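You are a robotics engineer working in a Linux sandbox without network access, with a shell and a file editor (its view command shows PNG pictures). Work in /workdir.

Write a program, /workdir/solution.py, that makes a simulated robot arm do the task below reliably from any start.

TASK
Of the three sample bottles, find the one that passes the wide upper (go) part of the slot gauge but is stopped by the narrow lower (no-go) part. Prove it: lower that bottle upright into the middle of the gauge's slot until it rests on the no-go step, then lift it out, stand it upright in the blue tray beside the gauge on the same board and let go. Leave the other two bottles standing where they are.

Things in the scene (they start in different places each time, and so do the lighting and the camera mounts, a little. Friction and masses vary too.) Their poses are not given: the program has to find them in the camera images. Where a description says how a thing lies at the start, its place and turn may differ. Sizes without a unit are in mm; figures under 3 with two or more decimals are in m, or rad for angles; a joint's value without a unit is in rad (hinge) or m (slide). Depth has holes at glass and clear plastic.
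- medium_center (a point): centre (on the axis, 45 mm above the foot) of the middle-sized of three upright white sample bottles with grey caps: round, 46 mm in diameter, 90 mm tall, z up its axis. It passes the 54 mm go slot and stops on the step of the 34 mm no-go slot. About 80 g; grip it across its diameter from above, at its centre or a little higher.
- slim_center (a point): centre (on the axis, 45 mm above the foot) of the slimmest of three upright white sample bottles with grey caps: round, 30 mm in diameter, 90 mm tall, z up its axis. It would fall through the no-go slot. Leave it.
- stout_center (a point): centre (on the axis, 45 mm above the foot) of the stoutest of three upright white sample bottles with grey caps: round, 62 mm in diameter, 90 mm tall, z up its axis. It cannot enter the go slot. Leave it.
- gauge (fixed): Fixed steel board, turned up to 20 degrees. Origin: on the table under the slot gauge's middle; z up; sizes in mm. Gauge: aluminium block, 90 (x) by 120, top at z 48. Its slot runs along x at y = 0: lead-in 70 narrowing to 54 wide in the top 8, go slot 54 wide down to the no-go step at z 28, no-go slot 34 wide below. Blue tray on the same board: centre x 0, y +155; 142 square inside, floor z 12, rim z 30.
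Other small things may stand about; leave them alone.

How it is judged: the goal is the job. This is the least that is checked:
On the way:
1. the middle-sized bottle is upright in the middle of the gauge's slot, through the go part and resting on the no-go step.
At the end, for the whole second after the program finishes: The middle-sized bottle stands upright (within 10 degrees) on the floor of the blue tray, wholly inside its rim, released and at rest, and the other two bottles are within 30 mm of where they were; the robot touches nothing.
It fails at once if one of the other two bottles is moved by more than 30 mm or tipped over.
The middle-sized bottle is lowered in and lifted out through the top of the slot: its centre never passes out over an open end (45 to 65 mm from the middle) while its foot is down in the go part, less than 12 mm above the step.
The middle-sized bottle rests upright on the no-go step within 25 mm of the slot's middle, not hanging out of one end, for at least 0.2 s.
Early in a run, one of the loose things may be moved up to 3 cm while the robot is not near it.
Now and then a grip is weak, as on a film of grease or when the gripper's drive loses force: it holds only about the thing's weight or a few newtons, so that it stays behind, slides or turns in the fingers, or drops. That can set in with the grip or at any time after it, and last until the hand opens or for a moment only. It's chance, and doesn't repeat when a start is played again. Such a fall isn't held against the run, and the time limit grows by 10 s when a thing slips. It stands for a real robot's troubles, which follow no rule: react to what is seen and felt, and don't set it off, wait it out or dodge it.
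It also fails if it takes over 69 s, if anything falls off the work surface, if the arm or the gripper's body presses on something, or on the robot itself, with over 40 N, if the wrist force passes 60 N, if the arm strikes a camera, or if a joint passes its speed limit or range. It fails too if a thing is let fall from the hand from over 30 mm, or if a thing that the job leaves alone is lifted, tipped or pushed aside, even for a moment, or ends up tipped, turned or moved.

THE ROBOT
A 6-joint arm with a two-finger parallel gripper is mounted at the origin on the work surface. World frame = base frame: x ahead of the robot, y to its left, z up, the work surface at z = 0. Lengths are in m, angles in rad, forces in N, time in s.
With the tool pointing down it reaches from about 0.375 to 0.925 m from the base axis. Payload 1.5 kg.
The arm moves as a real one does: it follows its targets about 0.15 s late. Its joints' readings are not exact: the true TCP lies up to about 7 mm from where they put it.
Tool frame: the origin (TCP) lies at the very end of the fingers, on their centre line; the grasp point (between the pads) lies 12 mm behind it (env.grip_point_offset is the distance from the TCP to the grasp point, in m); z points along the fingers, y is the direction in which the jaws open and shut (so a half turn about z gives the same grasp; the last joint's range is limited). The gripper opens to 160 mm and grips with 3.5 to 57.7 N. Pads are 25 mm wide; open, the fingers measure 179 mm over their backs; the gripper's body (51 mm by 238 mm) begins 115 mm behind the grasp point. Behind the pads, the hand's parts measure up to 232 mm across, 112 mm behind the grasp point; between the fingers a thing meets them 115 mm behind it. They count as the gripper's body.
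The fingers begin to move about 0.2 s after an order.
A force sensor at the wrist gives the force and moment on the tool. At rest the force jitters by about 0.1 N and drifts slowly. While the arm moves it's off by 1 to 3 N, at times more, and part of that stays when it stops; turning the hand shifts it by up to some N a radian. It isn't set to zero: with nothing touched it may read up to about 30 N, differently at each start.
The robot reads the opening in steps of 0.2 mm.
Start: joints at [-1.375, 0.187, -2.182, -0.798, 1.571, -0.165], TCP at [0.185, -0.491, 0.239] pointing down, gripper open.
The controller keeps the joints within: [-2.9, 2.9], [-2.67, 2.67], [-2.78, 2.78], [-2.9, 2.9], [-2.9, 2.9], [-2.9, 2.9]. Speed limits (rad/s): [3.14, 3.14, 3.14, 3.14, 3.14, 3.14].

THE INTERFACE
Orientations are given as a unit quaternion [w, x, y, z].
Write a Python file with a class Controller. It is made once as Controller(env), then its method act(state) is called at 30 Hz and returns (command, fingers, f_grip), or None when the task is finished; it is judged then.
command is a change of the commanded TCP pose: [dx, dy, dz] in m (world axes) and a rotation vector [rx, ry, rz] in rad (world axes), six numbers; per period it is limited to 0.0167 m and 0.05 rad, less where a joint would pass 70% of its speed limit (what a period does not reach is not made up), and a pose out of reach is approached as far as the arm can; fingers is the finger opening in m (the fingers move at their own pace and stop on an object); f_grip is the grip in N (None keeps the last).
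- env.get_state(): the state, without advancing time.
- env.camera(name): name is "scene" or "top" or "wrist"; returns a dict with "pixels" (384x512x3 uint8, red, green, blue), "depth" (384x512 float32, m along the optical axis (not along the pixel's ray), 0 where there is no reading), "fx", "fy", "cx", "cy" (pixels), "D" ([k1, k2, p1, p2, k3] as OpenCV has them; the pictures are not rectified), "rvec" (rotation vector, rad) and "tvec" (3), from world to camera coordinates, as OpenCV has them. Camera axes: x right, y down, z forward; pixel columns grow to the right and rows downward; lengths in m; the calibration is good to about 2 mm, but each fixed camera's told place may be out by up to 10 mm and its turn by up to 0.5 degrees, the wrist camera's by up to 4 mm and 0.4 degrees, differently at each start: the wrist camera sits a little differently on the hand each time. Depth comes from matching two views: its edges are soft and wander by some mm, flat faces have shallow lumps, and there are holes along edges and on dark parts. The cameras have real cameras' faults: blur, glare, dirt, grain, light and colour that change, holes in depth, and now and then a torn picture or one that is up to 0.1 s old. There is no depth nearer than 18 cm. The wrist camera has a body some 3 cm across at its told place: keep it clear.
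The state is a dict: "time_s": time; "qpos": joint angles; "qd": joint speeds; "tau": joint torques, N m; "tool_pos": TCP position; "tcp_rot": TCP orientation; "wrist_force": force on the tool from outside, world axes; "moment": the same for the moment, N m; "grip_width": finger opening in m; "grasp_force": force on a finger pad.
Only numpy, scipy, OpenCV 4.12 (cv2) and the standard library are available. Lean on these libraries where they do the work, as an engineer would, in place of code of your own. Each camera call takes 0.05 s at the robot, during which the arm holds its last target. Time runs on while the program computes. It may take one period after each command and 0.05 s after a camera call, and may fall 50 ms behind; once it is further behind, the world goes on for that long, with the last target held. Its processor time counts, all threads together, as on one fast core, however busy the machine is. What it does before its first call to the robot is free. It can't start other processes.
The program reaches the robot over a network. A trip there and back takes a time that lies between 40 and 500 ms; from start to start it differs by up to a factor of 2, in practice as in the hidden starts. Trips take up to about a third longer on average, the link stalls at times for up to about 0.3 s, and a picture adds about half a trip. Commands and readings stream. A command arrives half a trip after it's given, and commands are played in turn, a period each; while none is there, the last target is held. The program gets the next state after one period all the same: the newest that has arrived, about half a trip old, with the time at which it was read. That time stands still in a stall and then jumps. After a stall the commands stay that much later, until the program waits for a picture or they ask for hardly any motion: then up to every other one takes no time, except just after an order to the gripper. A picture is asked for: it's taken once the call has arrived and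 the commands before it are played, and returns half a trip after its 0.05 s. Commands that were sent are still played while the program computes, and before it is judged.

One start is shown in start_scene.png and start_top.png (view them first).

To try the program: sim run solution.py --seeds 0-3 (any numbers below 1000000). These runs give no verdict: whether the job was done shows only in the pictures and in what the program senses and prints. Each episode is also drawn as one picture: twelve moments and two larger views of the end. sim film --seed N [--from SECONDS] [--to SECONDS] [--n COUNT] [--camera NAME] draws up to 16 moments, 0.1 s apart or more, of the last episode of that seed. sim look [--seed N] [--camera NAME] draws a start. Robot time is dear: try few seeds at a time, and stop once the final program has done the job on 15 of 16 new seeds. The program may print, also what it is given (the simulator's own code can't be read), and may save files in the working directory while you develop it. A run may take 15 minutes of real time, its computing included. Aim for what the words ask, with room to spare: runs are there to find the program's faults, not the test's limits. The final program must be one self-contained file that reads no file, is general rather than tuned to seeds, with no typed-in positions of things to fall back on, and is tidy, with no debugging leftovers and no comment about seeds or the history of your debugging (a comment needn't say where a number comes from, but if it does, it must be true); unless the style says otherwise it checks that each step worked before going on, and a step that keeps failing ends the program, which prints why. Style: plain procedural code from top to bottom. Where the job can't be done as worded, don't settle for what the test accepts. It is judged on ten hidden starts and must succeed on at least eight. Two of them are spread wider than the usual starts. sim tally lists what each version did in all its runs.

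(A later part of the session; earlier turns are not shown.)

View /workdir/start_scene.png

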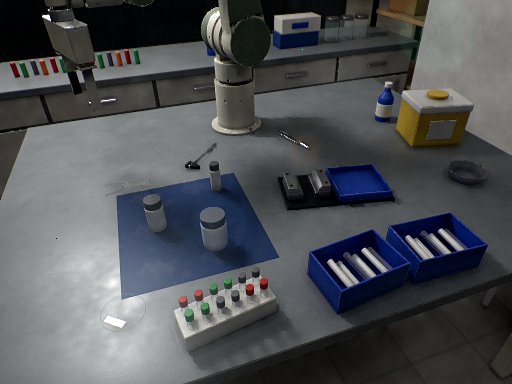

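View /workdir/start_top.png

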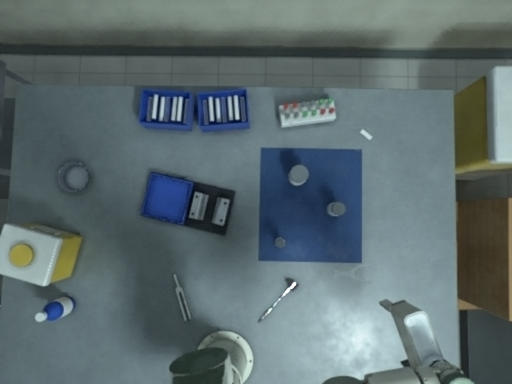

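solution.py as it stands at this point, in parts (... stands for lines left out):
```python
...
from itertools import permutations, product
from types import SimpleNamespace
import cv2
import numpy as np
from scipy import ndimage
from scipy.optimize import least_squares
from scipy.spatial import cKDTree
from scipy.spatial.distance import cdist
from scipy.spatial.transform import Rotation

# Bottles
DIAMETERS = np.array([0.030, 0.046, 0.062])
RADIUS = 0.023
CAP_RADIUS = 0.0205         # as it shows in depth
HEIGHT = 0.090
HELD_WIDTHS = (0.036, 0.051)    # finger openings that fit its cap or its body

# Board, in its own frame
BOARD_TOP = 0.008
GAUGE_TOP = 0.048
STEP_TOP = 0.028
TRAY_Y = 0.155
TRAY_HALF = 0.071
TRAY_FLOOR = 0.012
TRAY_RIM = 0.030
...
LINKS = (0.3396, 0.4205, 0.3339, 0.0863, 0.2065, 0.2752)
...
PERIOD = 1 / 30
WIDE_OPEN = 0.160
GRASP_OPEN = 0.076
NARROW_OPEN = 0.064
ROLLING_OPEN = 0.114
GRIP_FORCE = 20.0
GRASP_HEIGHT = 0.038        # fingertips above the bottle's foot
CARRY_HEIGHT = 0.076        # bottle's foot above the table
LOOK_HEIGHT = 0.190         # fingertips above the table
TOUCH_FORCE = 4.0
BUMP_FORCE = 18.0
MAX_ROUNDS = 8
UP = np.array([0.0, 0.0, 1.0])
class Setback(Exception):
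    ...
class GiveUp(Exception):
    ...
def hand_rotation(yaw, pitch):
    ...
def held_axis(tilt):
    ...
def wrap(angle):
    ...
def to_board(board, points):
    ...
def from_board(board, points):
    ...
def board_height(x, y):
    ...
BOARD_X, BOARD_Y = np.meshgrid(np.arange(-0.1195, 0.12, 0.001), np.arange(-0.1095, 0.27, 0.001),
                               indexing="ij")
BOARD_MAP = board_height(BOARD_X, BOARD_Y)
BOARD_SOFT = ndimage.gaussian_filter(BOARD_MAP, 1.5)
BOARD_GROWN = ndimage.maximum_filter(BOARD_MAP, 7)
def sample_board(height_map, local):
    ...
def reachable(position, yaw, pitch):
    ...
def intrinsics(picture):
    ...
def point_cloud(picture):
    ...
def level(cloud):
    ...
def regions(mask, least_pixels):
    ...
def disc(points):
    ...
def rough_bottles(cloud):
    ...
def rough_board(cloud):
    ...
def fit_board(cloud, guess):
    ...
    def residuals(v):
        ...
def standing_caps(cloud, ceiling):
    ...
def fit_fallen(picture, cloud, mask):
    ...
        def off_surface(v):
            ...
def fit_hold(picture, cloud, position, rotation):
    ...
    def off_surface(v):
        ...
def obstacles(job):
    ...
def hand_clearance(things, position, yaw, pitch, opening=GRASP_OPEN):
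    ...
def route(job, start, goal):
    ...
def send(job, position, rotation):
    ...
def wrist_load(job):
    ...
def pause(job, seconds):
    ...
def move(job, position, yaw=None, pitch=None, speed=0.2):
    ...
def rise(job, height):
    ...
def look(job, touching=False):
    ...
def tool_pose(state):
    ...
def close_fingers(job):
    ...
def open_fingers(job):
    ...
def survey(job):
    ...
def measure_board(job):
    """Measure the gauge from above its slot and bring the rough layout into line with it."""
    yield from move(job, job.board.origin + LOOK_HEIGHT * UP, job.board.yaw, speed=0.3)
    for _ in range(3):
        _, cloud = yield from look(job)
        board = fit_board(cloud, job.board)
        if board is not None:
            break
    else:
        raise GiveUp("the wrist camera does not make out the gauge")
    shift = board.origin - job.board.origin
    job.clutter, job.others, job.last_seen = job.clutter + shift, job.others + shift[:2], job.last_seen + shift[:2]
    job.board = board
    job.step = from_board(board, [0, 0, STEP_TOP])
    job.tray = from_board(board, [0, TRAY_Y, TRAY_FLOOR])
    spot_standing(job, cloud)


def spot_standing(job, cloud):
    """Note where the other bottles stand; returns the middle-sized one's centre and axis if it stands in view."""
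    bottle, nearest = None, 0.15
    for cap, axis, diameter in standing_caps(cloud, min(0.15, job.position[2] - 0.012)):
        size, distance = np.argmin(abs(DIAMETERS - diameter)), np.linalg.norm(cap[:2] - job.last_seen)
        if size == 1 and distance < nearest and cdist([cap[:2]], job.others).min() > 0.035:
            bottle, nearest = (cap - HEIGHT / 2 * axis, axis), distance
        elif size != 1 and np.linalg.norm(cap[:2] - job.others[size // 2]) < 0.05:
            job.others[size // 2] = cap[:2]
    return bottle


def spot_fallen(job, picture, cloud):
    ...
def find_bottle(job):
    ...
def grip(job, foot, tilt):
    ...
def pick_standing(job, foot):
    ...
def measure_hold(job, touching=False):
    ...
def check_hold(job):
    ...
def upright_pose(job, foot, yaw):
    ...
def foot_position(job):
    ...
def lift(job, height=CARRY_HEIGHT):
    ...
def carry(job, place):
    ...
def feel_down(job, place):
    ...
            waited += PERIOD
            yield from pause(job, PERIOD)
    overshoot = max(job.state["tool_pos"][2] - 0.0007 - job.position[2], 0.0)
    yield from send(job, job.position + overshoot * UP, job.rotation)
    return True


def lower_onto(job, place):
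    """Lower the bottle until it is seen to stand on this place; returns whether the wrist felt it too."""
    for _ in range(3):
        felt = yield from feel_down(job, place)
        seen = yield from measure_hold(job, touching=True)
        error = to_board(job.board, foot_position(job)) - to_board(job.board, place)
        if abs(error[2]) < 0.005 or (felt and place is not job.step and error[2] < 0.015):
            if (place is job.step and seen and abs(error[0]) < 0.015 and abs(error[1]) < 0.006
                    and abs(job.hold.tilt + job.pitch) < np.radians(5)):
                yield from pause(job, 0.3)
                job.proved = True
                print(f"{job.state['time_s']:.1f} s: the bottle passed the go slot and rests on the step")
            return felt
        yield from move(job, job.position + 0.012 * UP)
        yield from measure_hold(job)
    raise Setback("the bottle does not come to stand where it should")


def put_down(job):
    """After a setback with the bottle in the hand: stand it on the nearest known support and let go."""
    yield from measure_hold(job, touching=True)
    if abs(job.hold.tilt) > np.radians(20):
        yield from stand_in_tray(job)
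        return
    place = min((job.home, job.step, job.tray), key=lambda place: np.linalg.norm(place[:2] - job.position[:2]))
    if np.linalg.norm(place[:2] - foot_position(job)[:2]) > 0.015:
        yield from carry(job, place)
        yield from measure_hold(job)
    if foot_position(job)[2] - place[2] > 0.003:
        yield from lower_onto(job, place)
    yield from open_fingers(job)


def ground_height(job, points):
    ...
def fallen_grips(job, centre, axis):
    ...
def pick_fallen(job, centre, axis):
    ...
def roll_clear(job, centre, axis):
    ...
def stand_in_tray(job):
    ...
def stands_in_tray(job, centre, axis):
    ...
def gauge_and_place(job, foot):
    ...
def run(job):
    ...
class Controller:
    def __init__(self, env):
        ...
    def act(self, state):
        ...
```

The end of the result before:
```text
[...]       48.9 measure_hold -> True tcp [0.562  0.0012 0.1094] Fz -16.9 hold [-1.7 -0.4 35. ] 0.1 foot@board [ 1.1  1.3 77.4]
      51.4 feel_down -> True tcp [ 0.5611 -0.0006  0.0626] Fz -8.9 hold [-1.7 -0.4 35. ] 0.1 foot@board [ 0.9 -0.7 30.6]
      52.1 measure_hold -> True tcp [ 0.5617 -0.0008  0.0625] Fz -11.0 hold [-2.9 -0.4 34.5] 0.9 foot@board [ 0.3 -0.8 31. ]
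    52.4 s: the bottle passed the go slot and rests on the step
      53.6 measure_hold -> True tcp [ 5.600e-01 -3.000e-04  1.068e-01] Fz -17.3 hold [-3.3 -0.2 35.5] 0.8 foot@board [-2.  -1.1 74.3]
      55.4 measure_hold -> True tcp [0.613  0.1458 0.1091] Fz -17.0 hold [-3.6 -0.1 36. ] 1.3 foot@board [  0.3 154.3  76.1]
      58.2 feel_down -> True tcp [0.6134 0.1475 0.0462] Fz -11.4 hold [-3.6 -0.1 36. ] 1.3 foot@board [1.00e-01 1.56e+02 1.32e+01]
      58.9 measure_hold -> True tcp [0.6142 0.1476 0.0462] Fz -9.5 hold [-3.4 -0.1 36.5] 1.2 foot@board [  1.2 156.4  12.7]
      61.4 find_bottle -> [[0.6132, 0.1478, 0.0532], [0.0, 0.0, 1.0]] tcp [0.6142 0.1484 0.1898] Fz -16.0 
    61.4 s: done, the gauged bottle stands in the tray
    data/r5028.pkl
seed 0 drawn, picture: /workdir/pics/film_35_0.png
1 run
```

```bash
cd /workdir; python3 - <<'E'
s=open("solution.py").read()
def between(a,b,new):
    global s
    s=s[:s.index(a)]+new+s[s.index(b):]
between("def lower_onto","def put_down",'''def lower_onto(job, place):
    """Lower the bottle until it is seen to stand on this place; returns whether the wrist felt it too."""
    for _ in range(3):
        felt = yield from feel_down(job, place)
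        seen = yield from measure_hold(job, touching=True)
        along, across, above = to_board(job.board, foot_position(job)) - to_board(job.board, place)
        if abs(above) < (0.007 if felt else 0.004):
            break
        yield from move(job, job.position + 0.012 * UP)
        yield from measure_hold(job)
    else:
        raise Setback("the bottle does not come to stand where it should")
    centred = abs(along) < 0.015 and abs(across) < 0.006
    upright = abs(job.hold.tilt + job.pitch) < np.radians(5)
    if place is job.step and seen and centred and upright:
        yield from pause(job, 0.3)
        job.proved = True
        print(f"{job.state['time_s']:.1f} s: the bottle passed the go slot and rests on the step")
    return felt


''')
s=s.replace('''    job.clutter, job.others, job.last_seen = job.clutter + shift, job.others + shift[:2], job.last_seen + shift[:2]
''','''    job.clutter = job.clutter + shift
    job.others, job.last_seen = job.others + shift[:2], job.last_seen + shift[:2]
''')
s=s.replace('''"""Note where the other bottles stand; returns the middle-sized one's centre and axis if it stands in view."""''','''"""Note where the other bottles stand; returns the middle-sized one's centre and axis, or None."""''')
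s=s.replace("HELD_WIDTHS = (0.036, 0.051)    # finger openings that fit its cap or its body","HELD_WIDTHS = (0.036, 0.051)    # finger openings on the cap or the body")
s=s.replace("# Bottles\nDIAMETERS = np.array([0.030, 0.046, 0.062])\nRADIUS = 0.023\nCAP_RADIUS = 0.0205         # as it shows in depth","# Bottles; the radii and widths are those of the middle-sized one\nDIAMETERS = np.array([0.030, 0.046, 0.062])\nRADIUS = 0.023\nCAP_RADIUS = 0.0205             # as it shows in depth")
open("solution.py","w").write(s)
E
awk 'length>112{print FILENAME": "FNR": "length}' solution.py; sed -n '/^# -* motion/,$p' solution.py
```

```text
# ---------------------------------------------------------------- motion

def send(job, position, rotation):
    """One period towards a new target; watches the grip meanwhile."""
    command = np.r_[position - job.position, (rotation * job.rotation.inv()).as_rotvec()]
    job.position, job.rotation = position, rotation
    yield command
    if job.hold is None:
        return
    job.last_seen = job.state["tool_pos"][:2].copy()
    if job.state["grip_width"] < HELD_WIDTHS[0]:
        job.hold = None
        raise Setback("the bottle slipped out of the fingers")
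    if job.grip_trusted and job.state["grasp_force"] < 0.6 * GRIP_FORCE:
        raise Setback("the grip lost its force")


def wrist_load(job):
    return np.linalg.norm(job.state["wrist_force"] - job.free_force)


def pause(job, seconds):
    for _ in range(round(seconds / PERIOD)):
        yield from send(job, job.position, job.rotation)


def move(job, position, yaw=None, pitch=None, speed=0.2):
    """Smooth straight move at this mean speed; backs off if the wrist feels a bump."""
    start = np.r_[job.position, job.yaw, job.pitch]
    change = np.r_[position, job.yaw if yaw is None else yaw, job.pitch if pitch is None else pitch] - start
    distance, turn = np.linalg.norm(change[:3]), np.linalg.norm(change[3:])
    seconds = max(distance / speed, np.sqrt(6 * distance / 0.9), turn / 0.85, np.sqrt(6 * turn / 5), 0.2)
    limit = wrist_load(job) + BUMP_FORCE + 5 * turn
    for share in np.linspace(0, 1, int(seconds / PERIOD) + 2)[1:]:
        pose = start + change * share ** 2 * (3 - 2 * share)
        job.yaw, job.pitch = pose[3:]
        yield from send(job, pose[:3], hand_rotation(job.yaw, job.pitch))
        if wrist_load(job) > limit:
            retreat = job.state["tool_pos"] - job.position
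            periods = int(np.linalg.norm(retreat) / 0.010) + 1
            for _ in range(periods):
                yield from send(job, job.position + retreat / periods, job.rotation)
            raise Setback("the hand bumped into something")


def rise(job, height):
    if job.position[2] < height - 0.002:
        yield from move(job, np.r_[job.position[:2], height])


def look(job, touching=False):
    """Wrist picture and cloud once the arm is at rest; a free arm's target is reset to its reading."""
    yield from pause(job, 0.35)
    picture = job.env.camera("wrist")
    job.state = job.env.get_state()
    if not touching and np.abs(job.state["qd"]).max() < 0.03:
        job.position, job.rotation = tool_pose(job.state)
        job.free_force = np.array(job.state["wrist_force"])
    return picture, point_cloud(picture)


def tool_pose(state):
    return np.array(state["tool_pos"]), Rotation.from_quat(np.roll(state["tcp_rot"], -1))


def close_fingers(job):
    """Close until the pads press on something or meet; returns whether the bottle is between them."""
    job.opening = 0.0
    deadline, steady = job.state["time_s"] + 2.5, 0
    while steady < 5 and job.state["time_s"] < deadline and job.state["grip_width"] > 0.03:
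        width = job.state["grip_width"]
        yield from pause(job, PERIOD)
        pressing = job.state["grasp_force"] > 1.0 and abs(job.state["grip_width"] - width) < 0.0003
        steady = steady + 1 if pressing else 0
    return HELD_WIDTHS[0] < job.state["grip_width"] < HELD_WIDTHS[1]


def open_fingers(job):
    job.hold, job.opening = None, GRASP_OPEN
    deadline = job.state["time_s"] + 3.0
    while job.state["grip_width"] < GRASP_OPEN - 0.008:
        if job.state["time_s"] > deadline:
            raise GiveUp("the fingers do not open")
        yield from pause(job, PERIOD)


# ---------------------------------------------------------------- steps

def survey(job):
    """Rough layout from the top camera."""
    for _ in range(4):
        cloud = level(point_cloud(job.env.camera("top")))
        bottles, job.board = rough_bottles(cloud), rough_board(cloud)
        if bottles is not None and job.board is not None:
            break
    else:
        raise GiveUp("the top camera does not show three bottles and the gauge")
    points = cloud[(cloud[..., 2] > 0.018) & (cloud[..., 2] < 0.18)]
    local = to_board(job.board, points)
    on_board = (abs(local[:, 0]) < 0.095) & (local[:, 1] > -0.08) & (local[:, 1] < 0.25)
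    on_bottle = (cdist(points[:, :2], bottles) < DIAMETERS / 2 + 0.025).any(axis=1)
    job.clutter = points[~on_board & ~on_bottle][::2]
    job.last_seen, job.others = bottles[1], bottles[::2]
    job.state = job.env.get_state()
    job.position, job.rotation = tool_pose(job.state)
    job.free_force = np.array(job.state["wrist_force"])
    heading = job.rotation.apply([1, 0, 0])
    job.yaw, job.pitch = np.arctan2(heading[1], heading[0]), 0.0


def measure_board(job):
    """Measure the gauge from above its slot and bring the rough layout into line with it."""
    yield from move(job, job.board.origin + LOOK_HEIGHT * UP, job.board.yaw, speed=0.3)
    for _ in range(3):
        _, cloud = yield from look(job)
        board = fit_board(cloud, job.board)
        if board is not None:
            break
    else:
        raise GiveUp("the wrist camera does not make out the gauge")
    shift = board.origin - job.board.origin
    job.clutter = job.clutter + shift
    job.others, job.last_seen = job.others + shift[:2], job.last_seen + shift[:2]
    job.board = board
    job.step = from_board(board, [0, 0, STEP_TOP])
    job.tray = from_board(board, [0, TRAY_Y, TRAY_FLOOR])
    spot_standing(job, cloud)


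def spot_standing(job, cloud):
    """Note where the other bottles stand; returns the middle-sized one's centre and axis, or None."""
    bottle, nearest = None, 0.15
    for cap, axis, diameter in standing_caps(cloud, min(0.15, job.position[2] - 0.012)):
        size, distance = np.argmin(abs(DIAMETERS - diameter)), np.linalg.norm(cap[:2] - job.last_seen)
        if size == 1 and distance < nearest and cdist([cap[:2]], job.others).min() > 0.035:
            bottle, nearest = (cap - HEIGHT / 2 * axis, axis), distance
        elif size != 1 and np.linalg.norm(cap[:2] - job.others[size // 2]) < 0.05:
            job.others[size // 2] = cap[:2]
    return bottle


def spot_fallen(job, picture, cloud):
    """Look for the bottle among what sticks up where nothing stood before."""
    points = np.nan_to_num(cloud.reshape(-1, 3))
    local = to_board(job.board, points)
    new = (local[:, 2] > sample_board(BOARD_GROWN, local) + 0.008) & (local[:, 2] < 0.14)
    new &= (cdist(points[:, :2], job.others) > DIAMETERS[::2] / 2 + 0.005).all(axis=1)
    new[new] = cKDTree(job.clutter).query(points[new], distance_upper_bound=0.012)[0] > 0.012
    return fit_fallen(picture, cloud, new.reshape(cloud.shape[:2]))


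def find_bottle(job):
    """Centre and axis of the middle-sized bottle, seen at rest from straight above."""
    yield from open_fingers(job)
    yield from rise(job, LOOK_HEIGHT)
    job.opening = WIDE_OPEN
    height, before = LOOK_HEIGHT, None
    for _ in range(7):
        above = np.r_[job.last_seen, height]
        above[:2] *= np.clip(np.linalg.norm(above[:2]), 0.38, 0.85) / np.linalg.norm(above[:2])
        yield from move(job, above, job.board.yaw, 0.0, speed=0.3)
        picture, cloud = yield from look(job)
        standing = spot_standing(job, cloud)
        if standing is not None:
            job.last_seen = standing[0][:2]
            return standing
        fallen = spot_fallen(job, picture, cloud)
        if fallen is None:
            height, before = min(height + 0.12, 0.43), None
        elif before is not None and np.linalg.norm(fallen[0] - before) < 0.006:
            return fallen
        else:
            height, before, job.last_seen = LOOK_HEIGHT, fallen[0], fallen[0][:2]
    raise GiveUp("the middle-sized bottle is not to be seen at rest")


def grip(job, foot, tilt):
    """Close on the bottle whose foot and tilt (in the hand's heading) are given in the world."""
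    if not (yield from close_fingers(job)):
        raise Setback("the fingers did not close on a 46 mm bottle")
    job.hold = SimpleNamespace(foot=job.rotation.inv().apply(foot - job.position), tilt=tilt - job.pitch)
    if job.state["grasp_force"] < 0.6 * GRIP_FORCE:
        job.hold = None
        raise Setback("the grip has too little force")
    job.grip_trusted = True


def pick_standing(job, foot):
    """Grip the upright bottle from above, with the fingers turned clear of its neighbours."""
    turns = np.radians([0, 15, -15, 30, -30, 45, -45, 60, -60, 75, -75, 90, -90])
    things, position = obstacles(job), foot + GRASP_HEIGHT * UP
    gaps = [min(hand_clearance(things, position, job.board.yaw + turn, 0.0), 0.03) for turn in turns]
    if max(gaps) < 0.006:
        raise GiveUp("there is no room for the fingers round the bottle")
    job.opening = GRASP_OPEN
    yield from move(job, foot + (HEIGHT + 0.035) * UP, job.board.yaw + turns[np.argmax(gaps)])
    _, cloud = yield from look(job)
    standing = spot_standing(job, cloud)
    if standing is None or np.linalg.norm(standing[0] - HEIGHT / 2 * UP - foot) > 0.010:
        raise Setback("the bottle is not where it was seen")
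    foot = standing[0] - HEIGHT / 2 * UP
    yield from move(job, foot + (HEIGHT + 0.012) * UP)
    yield from move(job, foot + GRASP_HEIGHT * UP, speed=0.08)
    yield from pause(job, 0.25)
    yield from grip(job, foot, 0.0)
    if job.home is None:
        job.home = foot


def measure_hold(job, touching=False):
    """Update the bottle's pose in the fingers; returns whether it could be seen."""
    for _ in range(2):
        picture, cloud = yield from look(job, touching)
        hold = fit_hold(picture, cloud, *tool_pose(job.state))
        if hold is not None:
            job.hold = hold
            return True
    return False


def check_hold(job):
    """Make sure that the bottle has neither slid nor turned in the fingers."""
    before = job.hold
    if not (yield from measure_hold(job)):
        raise Setback("the bottle is not to be made out in the fingers")
    if abs(job.hold.foot[2] - before.foot[2]) > 0.008 or abs(job.hold.tilt - before.tilt) > np.radians(6):
        raise Setback("the bottle slid or turned in the fingers")


def upright_pose(job, foot, yaw):
    """Hand position and pitch that hold the bottle upright with its foot at this point."""
    pitch = -job.hold.tilt if abs(job.hold.tilt) > np.radians(2.5) else 0.0
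    return foot - hand_rotation(yaw, pitch).apply(job.hold.foot), pitch


def foot_position(job):
    position, rotation = tool_pose(job.state)
    return position + rotation.apply(job.hold.foot)


def lift(job, height=CARRY_HEIGHT):
    yield from rise(job, job.board.origin[2] + height - job.rotation.apply(job.hold.foot)[2])


def carry(job, place):
    """Carry the bottle low, round the other things, to above this place."""
    waypoints, gap = route(job, job.position[:2], place[:2])
    height = CARRY_HEIGHT if gap > 0.042 else HEIGHT + 0.04
    yield from lift(job, height)
    for waypoint in waypoints:
        position, pitch = upright_pose(job, np.r_[waypoint, job.board.origin[2] + height], job.board.yaw)
        yield from move(job, position, job.board.yaw, pitch, speed=0.16)


def feel_down(job, place):
    """Lower the bottle upright until the wrist feels it bear; returns whether it did."""
    position, pitch = upright_pose(job, place, job.yaw)
    yield from move(job, np.r_[position[:2], job.position[2]], pitch=pitch)
    yield from move(job, np.r_[position[:2], min(job.position[2], position[2] + 0.026)], speed=0.1)
    free = job.state["wrist_force"][2]
    lowest, waited = position[2] - 0.006, 0.0
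    while job.state["wrist_force"][2] - free < TOUCH_FORCE:
        if waited > 0.7:
            return False
        if job.position[2] > lowest:
            speed = np.interp(job.position[2] - position[2], [0.003, 0.010], [0.0045, 0.025])
            yield from send(job, job.position - speed * PERIOD * UP, job.rotation)
        else:
            waited += PERIOD
            yield from pause(job, PERIOD)
    overshoot = max(job.state["tool_pos"][2] - 0.0007 - job.position[2], 0.0)
    yield from send(job, job.position + overshoot * UP, job.rotation)
    return True


def lower_onto(job, place):
    """Lower the bottle until it is seen to stand on this place; returns whether the wrist felt it too."""
    for _ in range(3):
        felt = yield from feel_down(job, place)
        seen = yield from measure_hold(job, touching=True)
        along, across, above = to_board(job.board, foot_position(job)) - to_board(job.board, place)
        if abs(above) < (0.007 if felt else 0.004):
            break
        yield from move(job, job.position + 0.012 * UP)
        yield from measure_hold(job)
    else:
        raise Setback("the bottle does not come to stand where it should")
    centred = abs(along) < 0.015 and abs(across) < 0.006
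    upright = abs(job.hold.tilt + job.pitch) < np.radians(5)
    if place is job.step and seen and centred and upright:
        yield from pause(job, 0.3)
        job.proved = True
        print(f"{job.state['time_s']:.1f} s: the bottle passed the go slot and rests on the step")
    return felt


def put_down(job):
    """After a setback with the bottle in the hand: stand it on the nearest known support and let go."""
    yield from measure_hold(job, touching=True)
    if abs(job.hold.tilt) > np.radians(20):
        yield from stand_in_tray(job)
        return
    place = min((job.home, job.step, job.tray), key=lambda place: np.linalg.norm(place[:2] - job.position[:2]))
    if np.linalg.norm(place[:2] - foot_position(job)[:2]) > 0.015:
        yield from carry(job, place)
        yield from measure_hold(job)
    if foot_position(job)[2] - place[2] > 0.003:
        yield from lower_onto(job, place)
    yield from open_fingers(job)


def ground_height(job, points):
    return job.board.origin[2] + sample_board(BOARD_GROWN, to_board(job.board, points))


def fallen_grips(job, centre, axis):
    """Scored hand poses that lean over the fallen bottle's cap and leave the fingers room."""
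    heading, lean = np.arctan2(axis[1], axis[0]), np.arccos(axis[2])
    tips = [[x, side * (NARROW_OPEN / 2 + y), z] for x in (-0.0125, 0, 0.0125) for side in (-1, 1)
            for y in (0, 0.005, 0.010) for z in (0, -0.015, -0.03)]
    grips = []
    slants = (lean / 2, np.radians(52), np.radians(60))     # of the hand once the bottle is upright
    for sense, slant, along in product((1, -1), slants, (0.004, 0.014, 0.022, -0.010, -0.024)):
        yaw, pitch = wrap(heading + (sense < 0) * np.pi), sense * max(lean - slant, 0.0)
        position = centre + along * axis - 0.005 * UP
        fingers = hand_rotation(yaw, pitch).apply(tips) + position
        higher = max(0.0, (ground_height(job, fingers) + 0.003 - fingers[:, 2]).max())
        position = position + higher * UP
        if higher > 0.007 or not all(reachable(position + z * UP, yaw, pitch) for z in (0, 0.14)):
            continue
        gap = min(hand_clearance(obstacles(job), position, yaw, pitch, NARROW_OPEN), 0.025)
        if gap > 0.007:
            score = gap - 2 * higher - 0.006 * slant - 0.2 * abs(along) - 0.001 * abs(yaw - job.yaw)
            grips.append((score, position, yaw, pitch, sense * lean))
    return grips


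def pick_fallen(job, centre, axis):
    """Grip the fallen bottle aslant and stand it up in the tray, or first make room to do so."""
    grips = fallen_grips(job, centre, axis)
    if not grips:
        yield from roll_clear(job, centre, axis)
        return
    _, position, yaw, pitch, tilt = max(grips, key=lambda option: option[0])
    job.opening = NARROW_OPEN
    yield from move(job, np.r_[position[:2], 0.16], yaw, pitch)
    yield from look(job)
    yield from move(job, position + 0.045 * UP)
    yield from move(job, position, speed=0.035)
    yield from pause(job, 0.25)
    yield from grip(job, centre - HEIGHT / 2 * axis, tilt)
    yield from stand_in_tray(job)


def roll_clear(job, centre, axis):
    """Roll the fallen bottle away from the tray's wall with one finger of the closing hand."""
    yaw = wrap(2 * np.arctan2(axis[1], axis[0])) / 2
    across = np.array([-np.sin(yaw), np.cos(yaw), 0.0])
    beside = np.array([[x, y, 0] for x in (-0.015, 0, 0.015) for y in np.arange(0.028, 0.041, 0.004)])
    floors = [ground_height(job, centre + Rotation.from_euler("z", turn).apply(beside)).max()
              for turn in (yaw, yaw + np.pi)]
    away = across * np.sign(floors[1] - floors[0])
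    position = np.r_[(centre + 0.028 * away)[:2], max(floors) + 0.004]
    if (abs(floors[0] - floors[1]) < 0.005 or position[2] > centre[2] + 0.008
            or not reachable(position, yaw, 0.0)
            or hand_clearance(obstacles(job), position, yaw, 0.0, ROLLING_OPEN) < 0.007):
        raise GiveUp("the fallen bottle lies where the fingers cannot get round it")
    job.opening = ROLLING_OPEN
    yield from move(job, position + 0.05 * UP, yaw, 0.0)
    yield from move(job, position, speed=0.05)
    for opening in np.linspace(ROLLING_OPEN, 0.048, 40):
        job.opening = opening
        yield from pause(job, PERIOD)
    yield from pause(job, 0.7)
    job.last_seen = position[:2]


def stand_in_tray(job):
    """Turn a bottle that is held aslant upright, stand it in the tray and let go."""
    gauge = [[x, y, GAUGE_TOP] for x in np.linspace(-0.045, 0.045, 7) for y in np.linspace(-0.06, 0.06, 9)]
    things = np.vstack([obstacles(job), from_board(job.board, gauge)])
    options = []
    for yaw in np.radians(np.arange(-150, 151, 15)):
        position, pitch = upright_pose(job, job.tray, yaw)
        gap = min(hand_clearance(things, position, yaw, pitch), 0.03)
        if gap > 0.012 and all(reachable(position + z * UP, yaw, pitch) for z in (0, 0.14)):
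            options.append((gap - 0.006 * abs(yaw - job.yaw), yaw))
    if not options:
        raise GiveUp("the arm cannot turn the bottle upright over the tray")
    yaw = max(options)[1]
    position, pitch = upright_pose(job, job.tray, yaw)
    yield from rise(job, LOOK_HEIGHT)
    yield from move(job, np.r_[position[:2], LOOK_HEIGHT], yaw, pitch)
    yield from look(job)
    yield from feel_down(job, job.tray)
    yield from open_fingers(job)


def stands_in_tray(job, centre, axis):
    local = to_board(job.board, centre) - [0, TRAY_Y, TRAY_FLOOR + HEIGHT / 2]
    return axis[2] > 0.99 and abs(local[:2]).max() < TRAY_HALF - RADIUS - 0.004 and abs(local[2]) < 0.006


def gauge_and_place(job, foot):
    """Pick the standing bottle, prove it in the gauge unless that is done, and stand it in the tray."""
    yield from pick_standing(job, foot)
    yield from lift(job)
    yield from check_hold(job)
    if not job.proved:
        yield from carry(job, job.step)
        yield from check_hold(job)
        felt = yield from lower_onto(job, job.step)
        if not job.proved:
            raise Setback("the bottle is not upright in the middle of the slot")
        if not felt:
            raise Setback("the bottle gave way in the fingers on the step")
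        yield from lift(job)
        yield from check_hold(job)
    yield from carry(job, job.tray)
    yield from check_hold(job)
    yield from lower_onto(job, job.tray)
    yield from open_fingers(job)


def run(job):
    """The whole job. Each round starts from where the bottle is seen to be."""
    try:
        survey(job)
        yield from measure_board(job)
        for _ in range(MAX_ROUNDS):
            try:
                job.grip_trusted = False
                if job.hold is not None:
                    yield from put_down(job)
                centre, axis = yield from find_bottle(job)
                if job.proved and stands_in_tray(job, centre, axis):
                    print(f"{job.state['time_s']:.1f} s: done, the gauged bottle stands in the tray")
                    return
                if axis[2] > 0.99:
                    yield from gauge_and_place(job, centre - HEIGHT / 2 * UP)
                else:
                    yield from pick_fallen(job, centre, axis)
            except Setback as setback:
                print(f"{job.state['time_s']:.1f} s: {setback}")
        raise GiveUp(f"the job is still not done after {MAX_ROUNDS} rounds")
    except (GiveUp, Setback) as reason:
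        print(f"Stopped: {reason}")


class Controller:
    def __init__(self, env):
        self.job = SimpleNamespace(env=env, state=None, opening=WIDE_OPEN, hold=None, grip_trusted=False,
                                   home=None, proved=False)
        self.steps = run(self.job)

    def act(self, state):
        self.job.state = state
        command = next(self.steps, None)
        return None if command is None else (command, self.job.opening, GRIP_FORCE)
```

```bash
cd /workdir; sim run solution.py --seeds 5000-5007
```

```text
seed 5000: ran (28.25 s, 0.29 s of it while the program computed)
  peaks (forces smoothed over 0.04 s; joint_speed as a share of its limit): {'wrist_N': 17.42, 'joint_speed': 0.32}
  printed:
    17.5 s: the bottle passed the go slot and rests on the step
    26.9 s: done, the gauged bottle stands in the tray
seed 5001: ran (28.5 s, 0.27 s of it while the program computed)
  peaks (forces smoothed over 0.04 s; joint_speed as a share of its limit): {'wrist_N': 21.56, 'joint_speed': 0.34}
  printed:
    17.3 s: the bottle passed the go slot and rests on the step
    27.0 s: done, the gauged bottle stands in the tray
seed 5002: ran (31.0 s, 0.29 s of it while the program computed)
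  peaks (forces smoothed over 0.04 s; joint_speed as a share of its limit): {'wrist_N': 21.2, 'joint_speed': 0.34}
  printed:
    19.0 s: the bottle passed the go slot and rests on the step
    29.6 s: done, the gauged bottle stands in the tray
seed 5003: ran (29.51 s, 0.28 s of it while the program computed)
  peaks (forces smoothed over 0.04 s; joint_speed as a share of its limit): {'wrist_N': 19.67, 'joint_speed': 0.31}
  printed:
    18.1 s: the bottle passed the go slot and rests on the step
    28.1 s: done, the gauged bottle stands in the tray
seed 5004: ran (31.63 s, 0.28 s of it while the program computed)
  peaks (forces smoothed over 0.04 s; joint_speed as a share of its limit): {'wrist_N': 19.49, 'joint_speed': 0.35}
  printed:
    20.5 s: the bottle passed the go slot and rests on the step
    30.2 s: done, the gauged bottle stands in the tray
seed 5005: ran (32.15 s, 0.28 s of it while the program computed)
  peaks (forces smoothed over 0.04 s; joint_speed as a share of its limit): {'wrist_N': 21.25, 'joint_speed': 0.34}
  printed:
    20.7 s: the bottle passed the go slot and rests on the step
    30.7 s: done, the gauged bottle stands in the tray
seed 5006: ran (37.02 s, 0.28 s of it while the program computed)
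  peaks (forces smoothed over 0.04 s; joint_speed as a share of its limit): {'wrist_N': 23.86, 'joint_speed': 0.33}
  printed:
    9.8 s: the grip lost its force
    25.8 s: the bottle passed the go slot and rests on the step
    35.6 s: done, the gauged bottle stands in the tray
seed 5007: ran (28.32 s, 0.26 s of it while the program computed)
  peaks (forces smoothed over 0.04 s; joint_speed as a share of its limit): {'wrist_N': 14.86, 'joint_speed': 0.31}
  printed:
    17.8 s: the bottle passed the go slot and rests on the step
    26.9 s: done, the gauged bottle stands in the tray
seed 5000 drawn, picture: /workdir/pics/film_43_5000.png
seed 5001 drawn, picture: /workdir/pics/film_43_5001.png
seed 5002 drawn, picture: /workdir/pics/film_43_5002.png
seed 5003 drawn, picture: /workdir/pics/film_43_5003.png
seed 5004 drawn, picture: /workdir/pics/film_43_5004.png
seed 5005 drawn, picture: /workdir/pics/film_43_5005.png
seed 5006 drawn, picture: /workdir/pics/film_43_5006.png
seed 5007 drawn, picture: /workdir/pics/film_43_5007.png
8 run
```

```bash
cd /workdir; sim run solution.py --seeds 5008-5015 | grep -v drawn; python3 - <<'E'
import cv2,glob,numpy as np
for name,seeds in(("a",range(5000,5008)),("b",range(5008,5016))):
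    rows=[]
    for s in seeds:
        im=cv2.imread(sorted(glob.glob(f"pics/film_*_{s}.png"))[-1])
        t=np.hstack([cv2.resize(im[0:225,0:300],(333,250)),cv2.resize(im[450:675,900:1200],(333,250)),cv2.resize(im[675:,:600],(333,250))])
        cv2.putText(t,str(s),(5,240),0,.7,(0,255,255),2); rows.append(t)
    cv2.imwrite(name+".png",np.hstack([np.vstack(rows[:4]),np.vstack(rows[4:])]))
E
```

View /workdir/a.png

View /workdir/b.png

```text
seed 5008: ran (30.12 s, 0.27 s of it while the program computed)
  peaks (forces smoothed over 0.04 s; joint_speed as a share of its limit): {'wrist_N': 20.7, 'joint_speed': 0.32}
  printed:
    18.7 s: the bottle passed the go slot and rests on the step
    28.7 s: done, the gauged bottle stands in the tray
seed 5009: ran (39.13 s, 0.26 s of it while the program computed)
  peaks (forces smoothed over 0.04 s; joint_speed as a share of its limit): {'wrist_N': 18.26, 'joint_speed': 0.34}
  printed:
    16.3 s: the grip lost its force
    28.7 s: the bottle passed the go slot and rests on the step
    37.7 s: done, the gauged bottle stands in the tray
seed 5010: ran (28.86 s, 0.29 s of it while the program computed)
  peaks (forces smoothed over 0.04 s; joint_speed as a share of its limit): {'wrist_N': 21.33, 'joint_speed': 0.29}
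  printed:
    17.2 s: the bottle passed the go slot and rests on the step
    27.4 s: done, the gauged bottle stands in the tray
seed 5011: ran (27.16 s, 0.26 s of it while the program computed)
  peaks (forces smoothed over 0.04 s; joint_speed as a share of its limit): {'wrist_N': 22.24, 'joint_speed': 0.34}
  printed:
    16.4 s: the bottle passed the go slot and rests on the step
    25.8 s: done, the gauged bottle stands in the tray
seed 5012: ran (32.72 s, 0.26 s of it while the program computed)
  peaks (forces smoothed over 0.04 s; joint_speed as a share of its limit): {'wrist_N': 20.08, 'joint_speed': 0.32}
  printed:
    21.3 s: the bottle passed the go slot and rests on the step
    31.3 s: done, the gauged bottle stands in the tray
seed 5013: ran (30.81 s, 0.29 s of it while the program computed)
  peaks (forces smoothed over 0.04 s; joint_speed as a share of its limit): {'wrist_N': 15.8, 'joint_speed': 0.32}
  printed:
    19.5 s: the bottle passed the go slot and rests on the step
    29.4 s: done, the gauged bottle stands in the tray
seed 5014: ran (30.14 s, 0.26 s of it while the program computed)
  peaks (forces smoothed over 0.04 s; joint_speed as a share of its limit): {'wrist_N': 18.14, 'joint_speed': 0.32}
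  printed:
    19.4 s: the bottle passed the go slot and rests on the step
    28.7 s: done, the gauged bottle stands in the tray
seed 5015: ran (35.49 s, 0.28 s of it while the program computed)
  peaks (forces smoothed over 0.04 s; joint_speed as a share of its limit): {'wrist_N': 19.33, 'joint_speed': 0.31}
  printed:
    9.4 s: the grip lost its force
    24.1 s: the bottle passed the go slot and rests on the step
    34.1 s: done, the gauged bottle stands in the tray
8 run
```

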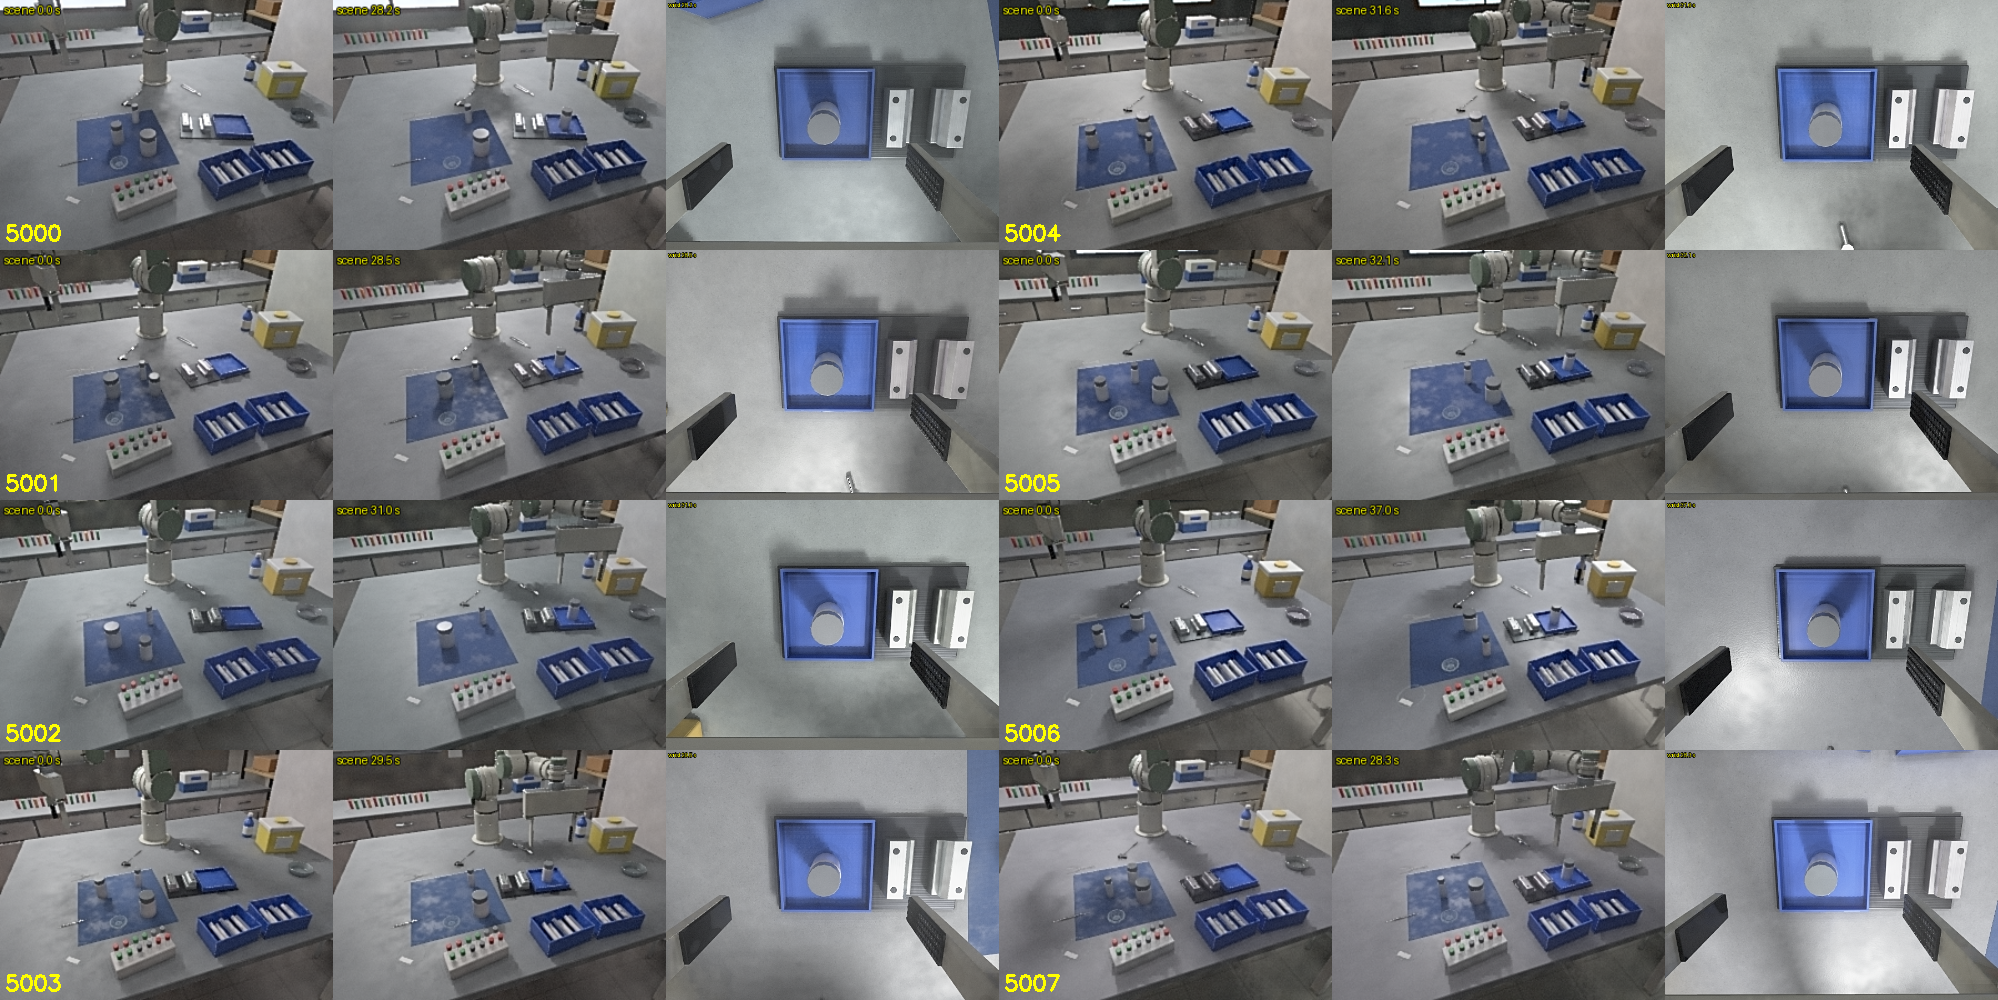

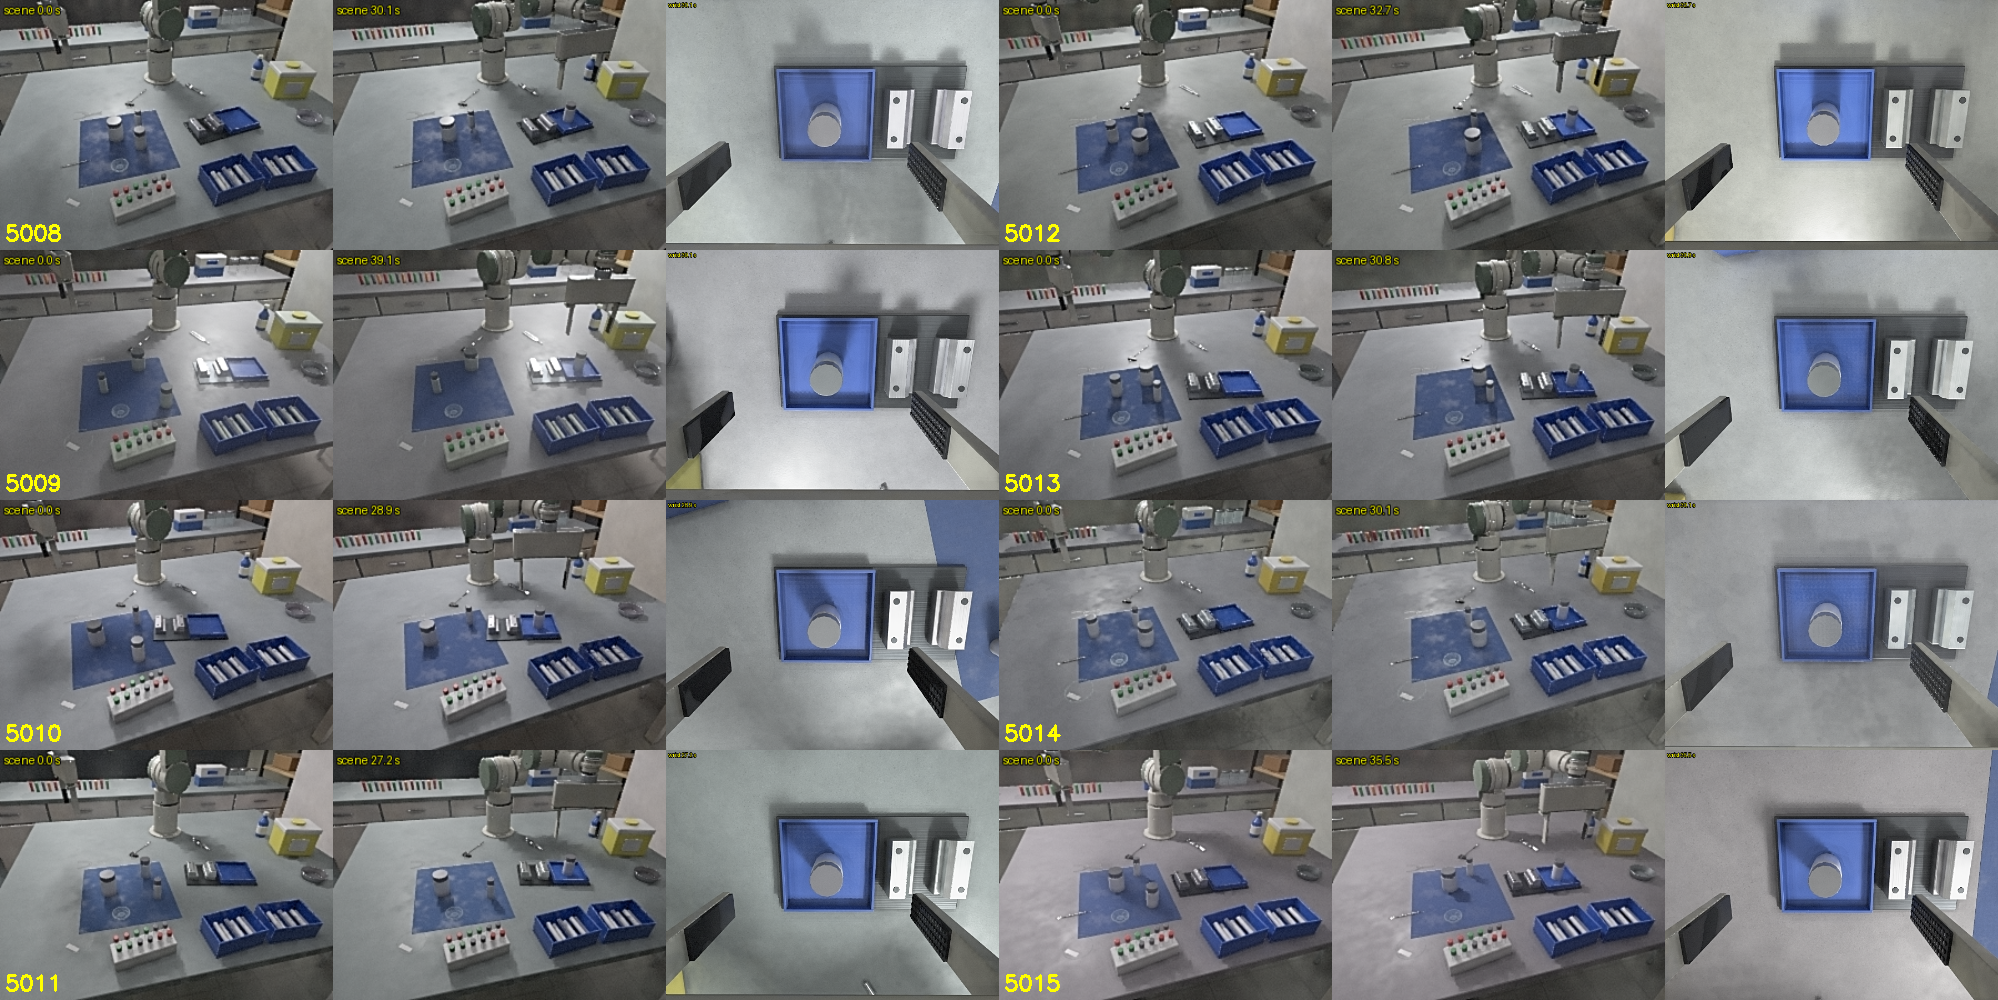

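```bash
cd /workdir; sim film --seed 5009 --from 15.5 --to 30.5 --n 16 --camera wrist; sim tally | tail -25; mkdir -p dev && mv dev*.py ex.py per.py probe.py an.py v.py v2.py t[123].py lg.py *.txt a.png b.png c.png data dev/; rm -rf __pycache__; ls
```

```text
picture: /workdir/pics/part_0_5009.png
versions 1-6: 17 runs
version 7, dev2.py: 1 runs, on seeds 5; peak wrist force 50 N, highest fall 3 mm, largest shift of a thing to be left alone 0 mm
version 8, dev0.py: 1 runs, on seeds 3; peak wrist force 21 N, highest fall 2 mm, largest shift of a thing to be left alone 0 mm
version 9, dev1.py: 1 runs, on seeds 4; peak wrist force 15 N, highest fall 1 mm, largest shift of a thing to be left alone 0 mm
version 10, dev2.py: 1 runs, on seeds 5; peak wrist force 4 N, highest fall 1 mm, largest shift of a thing to be left alone 0 mm
version 11, dev2.py: 1 runs, on seeds 5; peak wrist force 21 N, highest fall 0 mm, largest shift of a thing to be left alone 0 mm
version 12, dev.py: 8 runs, on seeds 10-17; peak wrist force 21 N, highest fall 0 mm, largest shift of a thing to be left alone 0 mm
version 13, dev0.py: 1 runs, on seeds 10; peak wrist force 22 N, highest fall 45 mm, largest shift of a thing to be left alone 0 mm
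version 14, dev1.py: 1 runs, on seeds 12; peak wrist force 22 N, highest fall 52 mm, largest shift of a thing to be left alone 0 mm
version 15, dev2.py: 1 runs, on seeds 14; peak wrist force 17 N, highest fall 15 mm, largest shift of a thing to be left alone 0 mm
version 16, dev3.py: 1 runs, on seeds 16; peak wrist force 19 N, highest fall 50 mm, largest shift of a thing to be left alone 0 mm
version 17, dev2.py: 1 runs, on seeds 0; peak wrist force 15 N, highest fall 2 mm, largest shift of a thing to be left alone 0 mm
version 18, solution.py as it stands: 16 runs, on seeds 5000-5015; peak wrist force 24 N, highest fall 0 mm, largest shift of a thing to be left alone 0 mm
dev
pics
solution.py
start_scene.png
start_top.png
```

View /workdir/pics/part_0_5009.png

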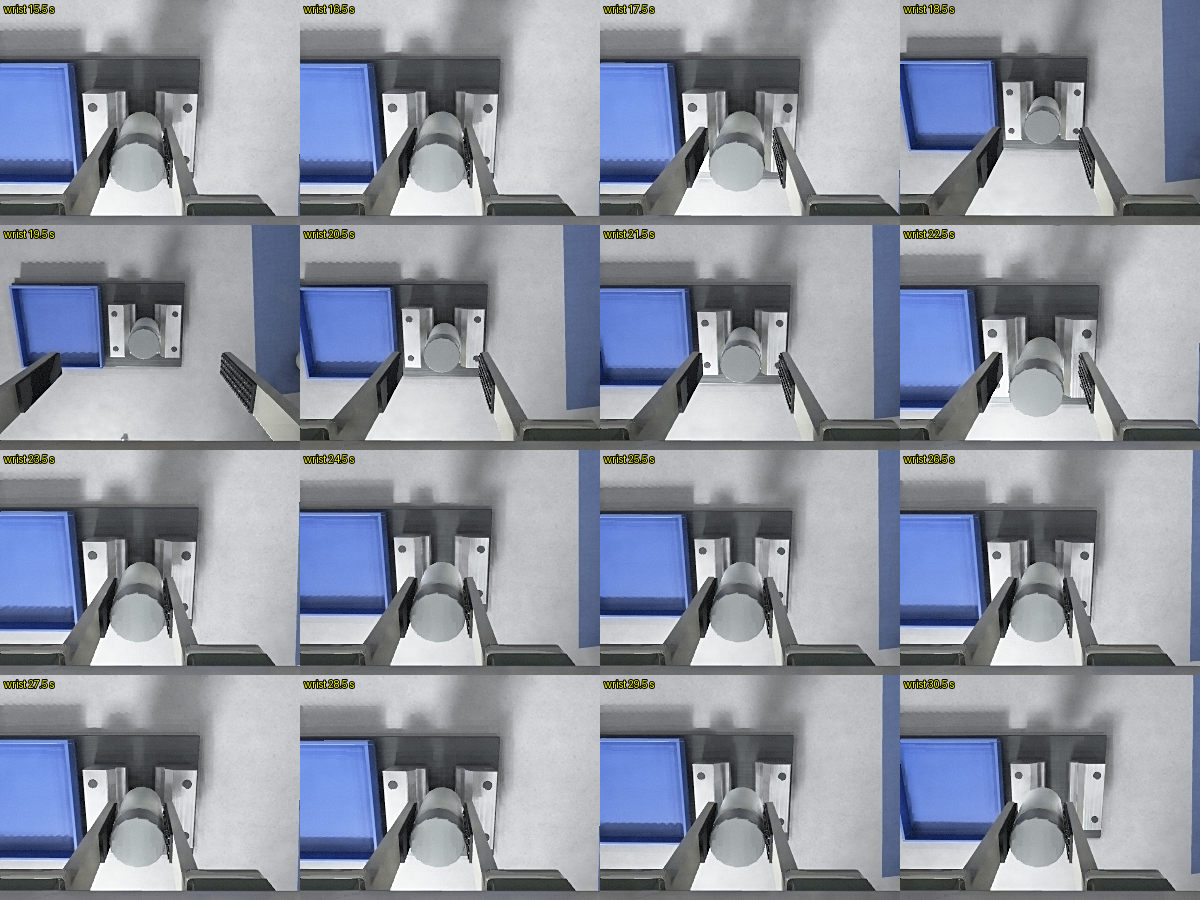

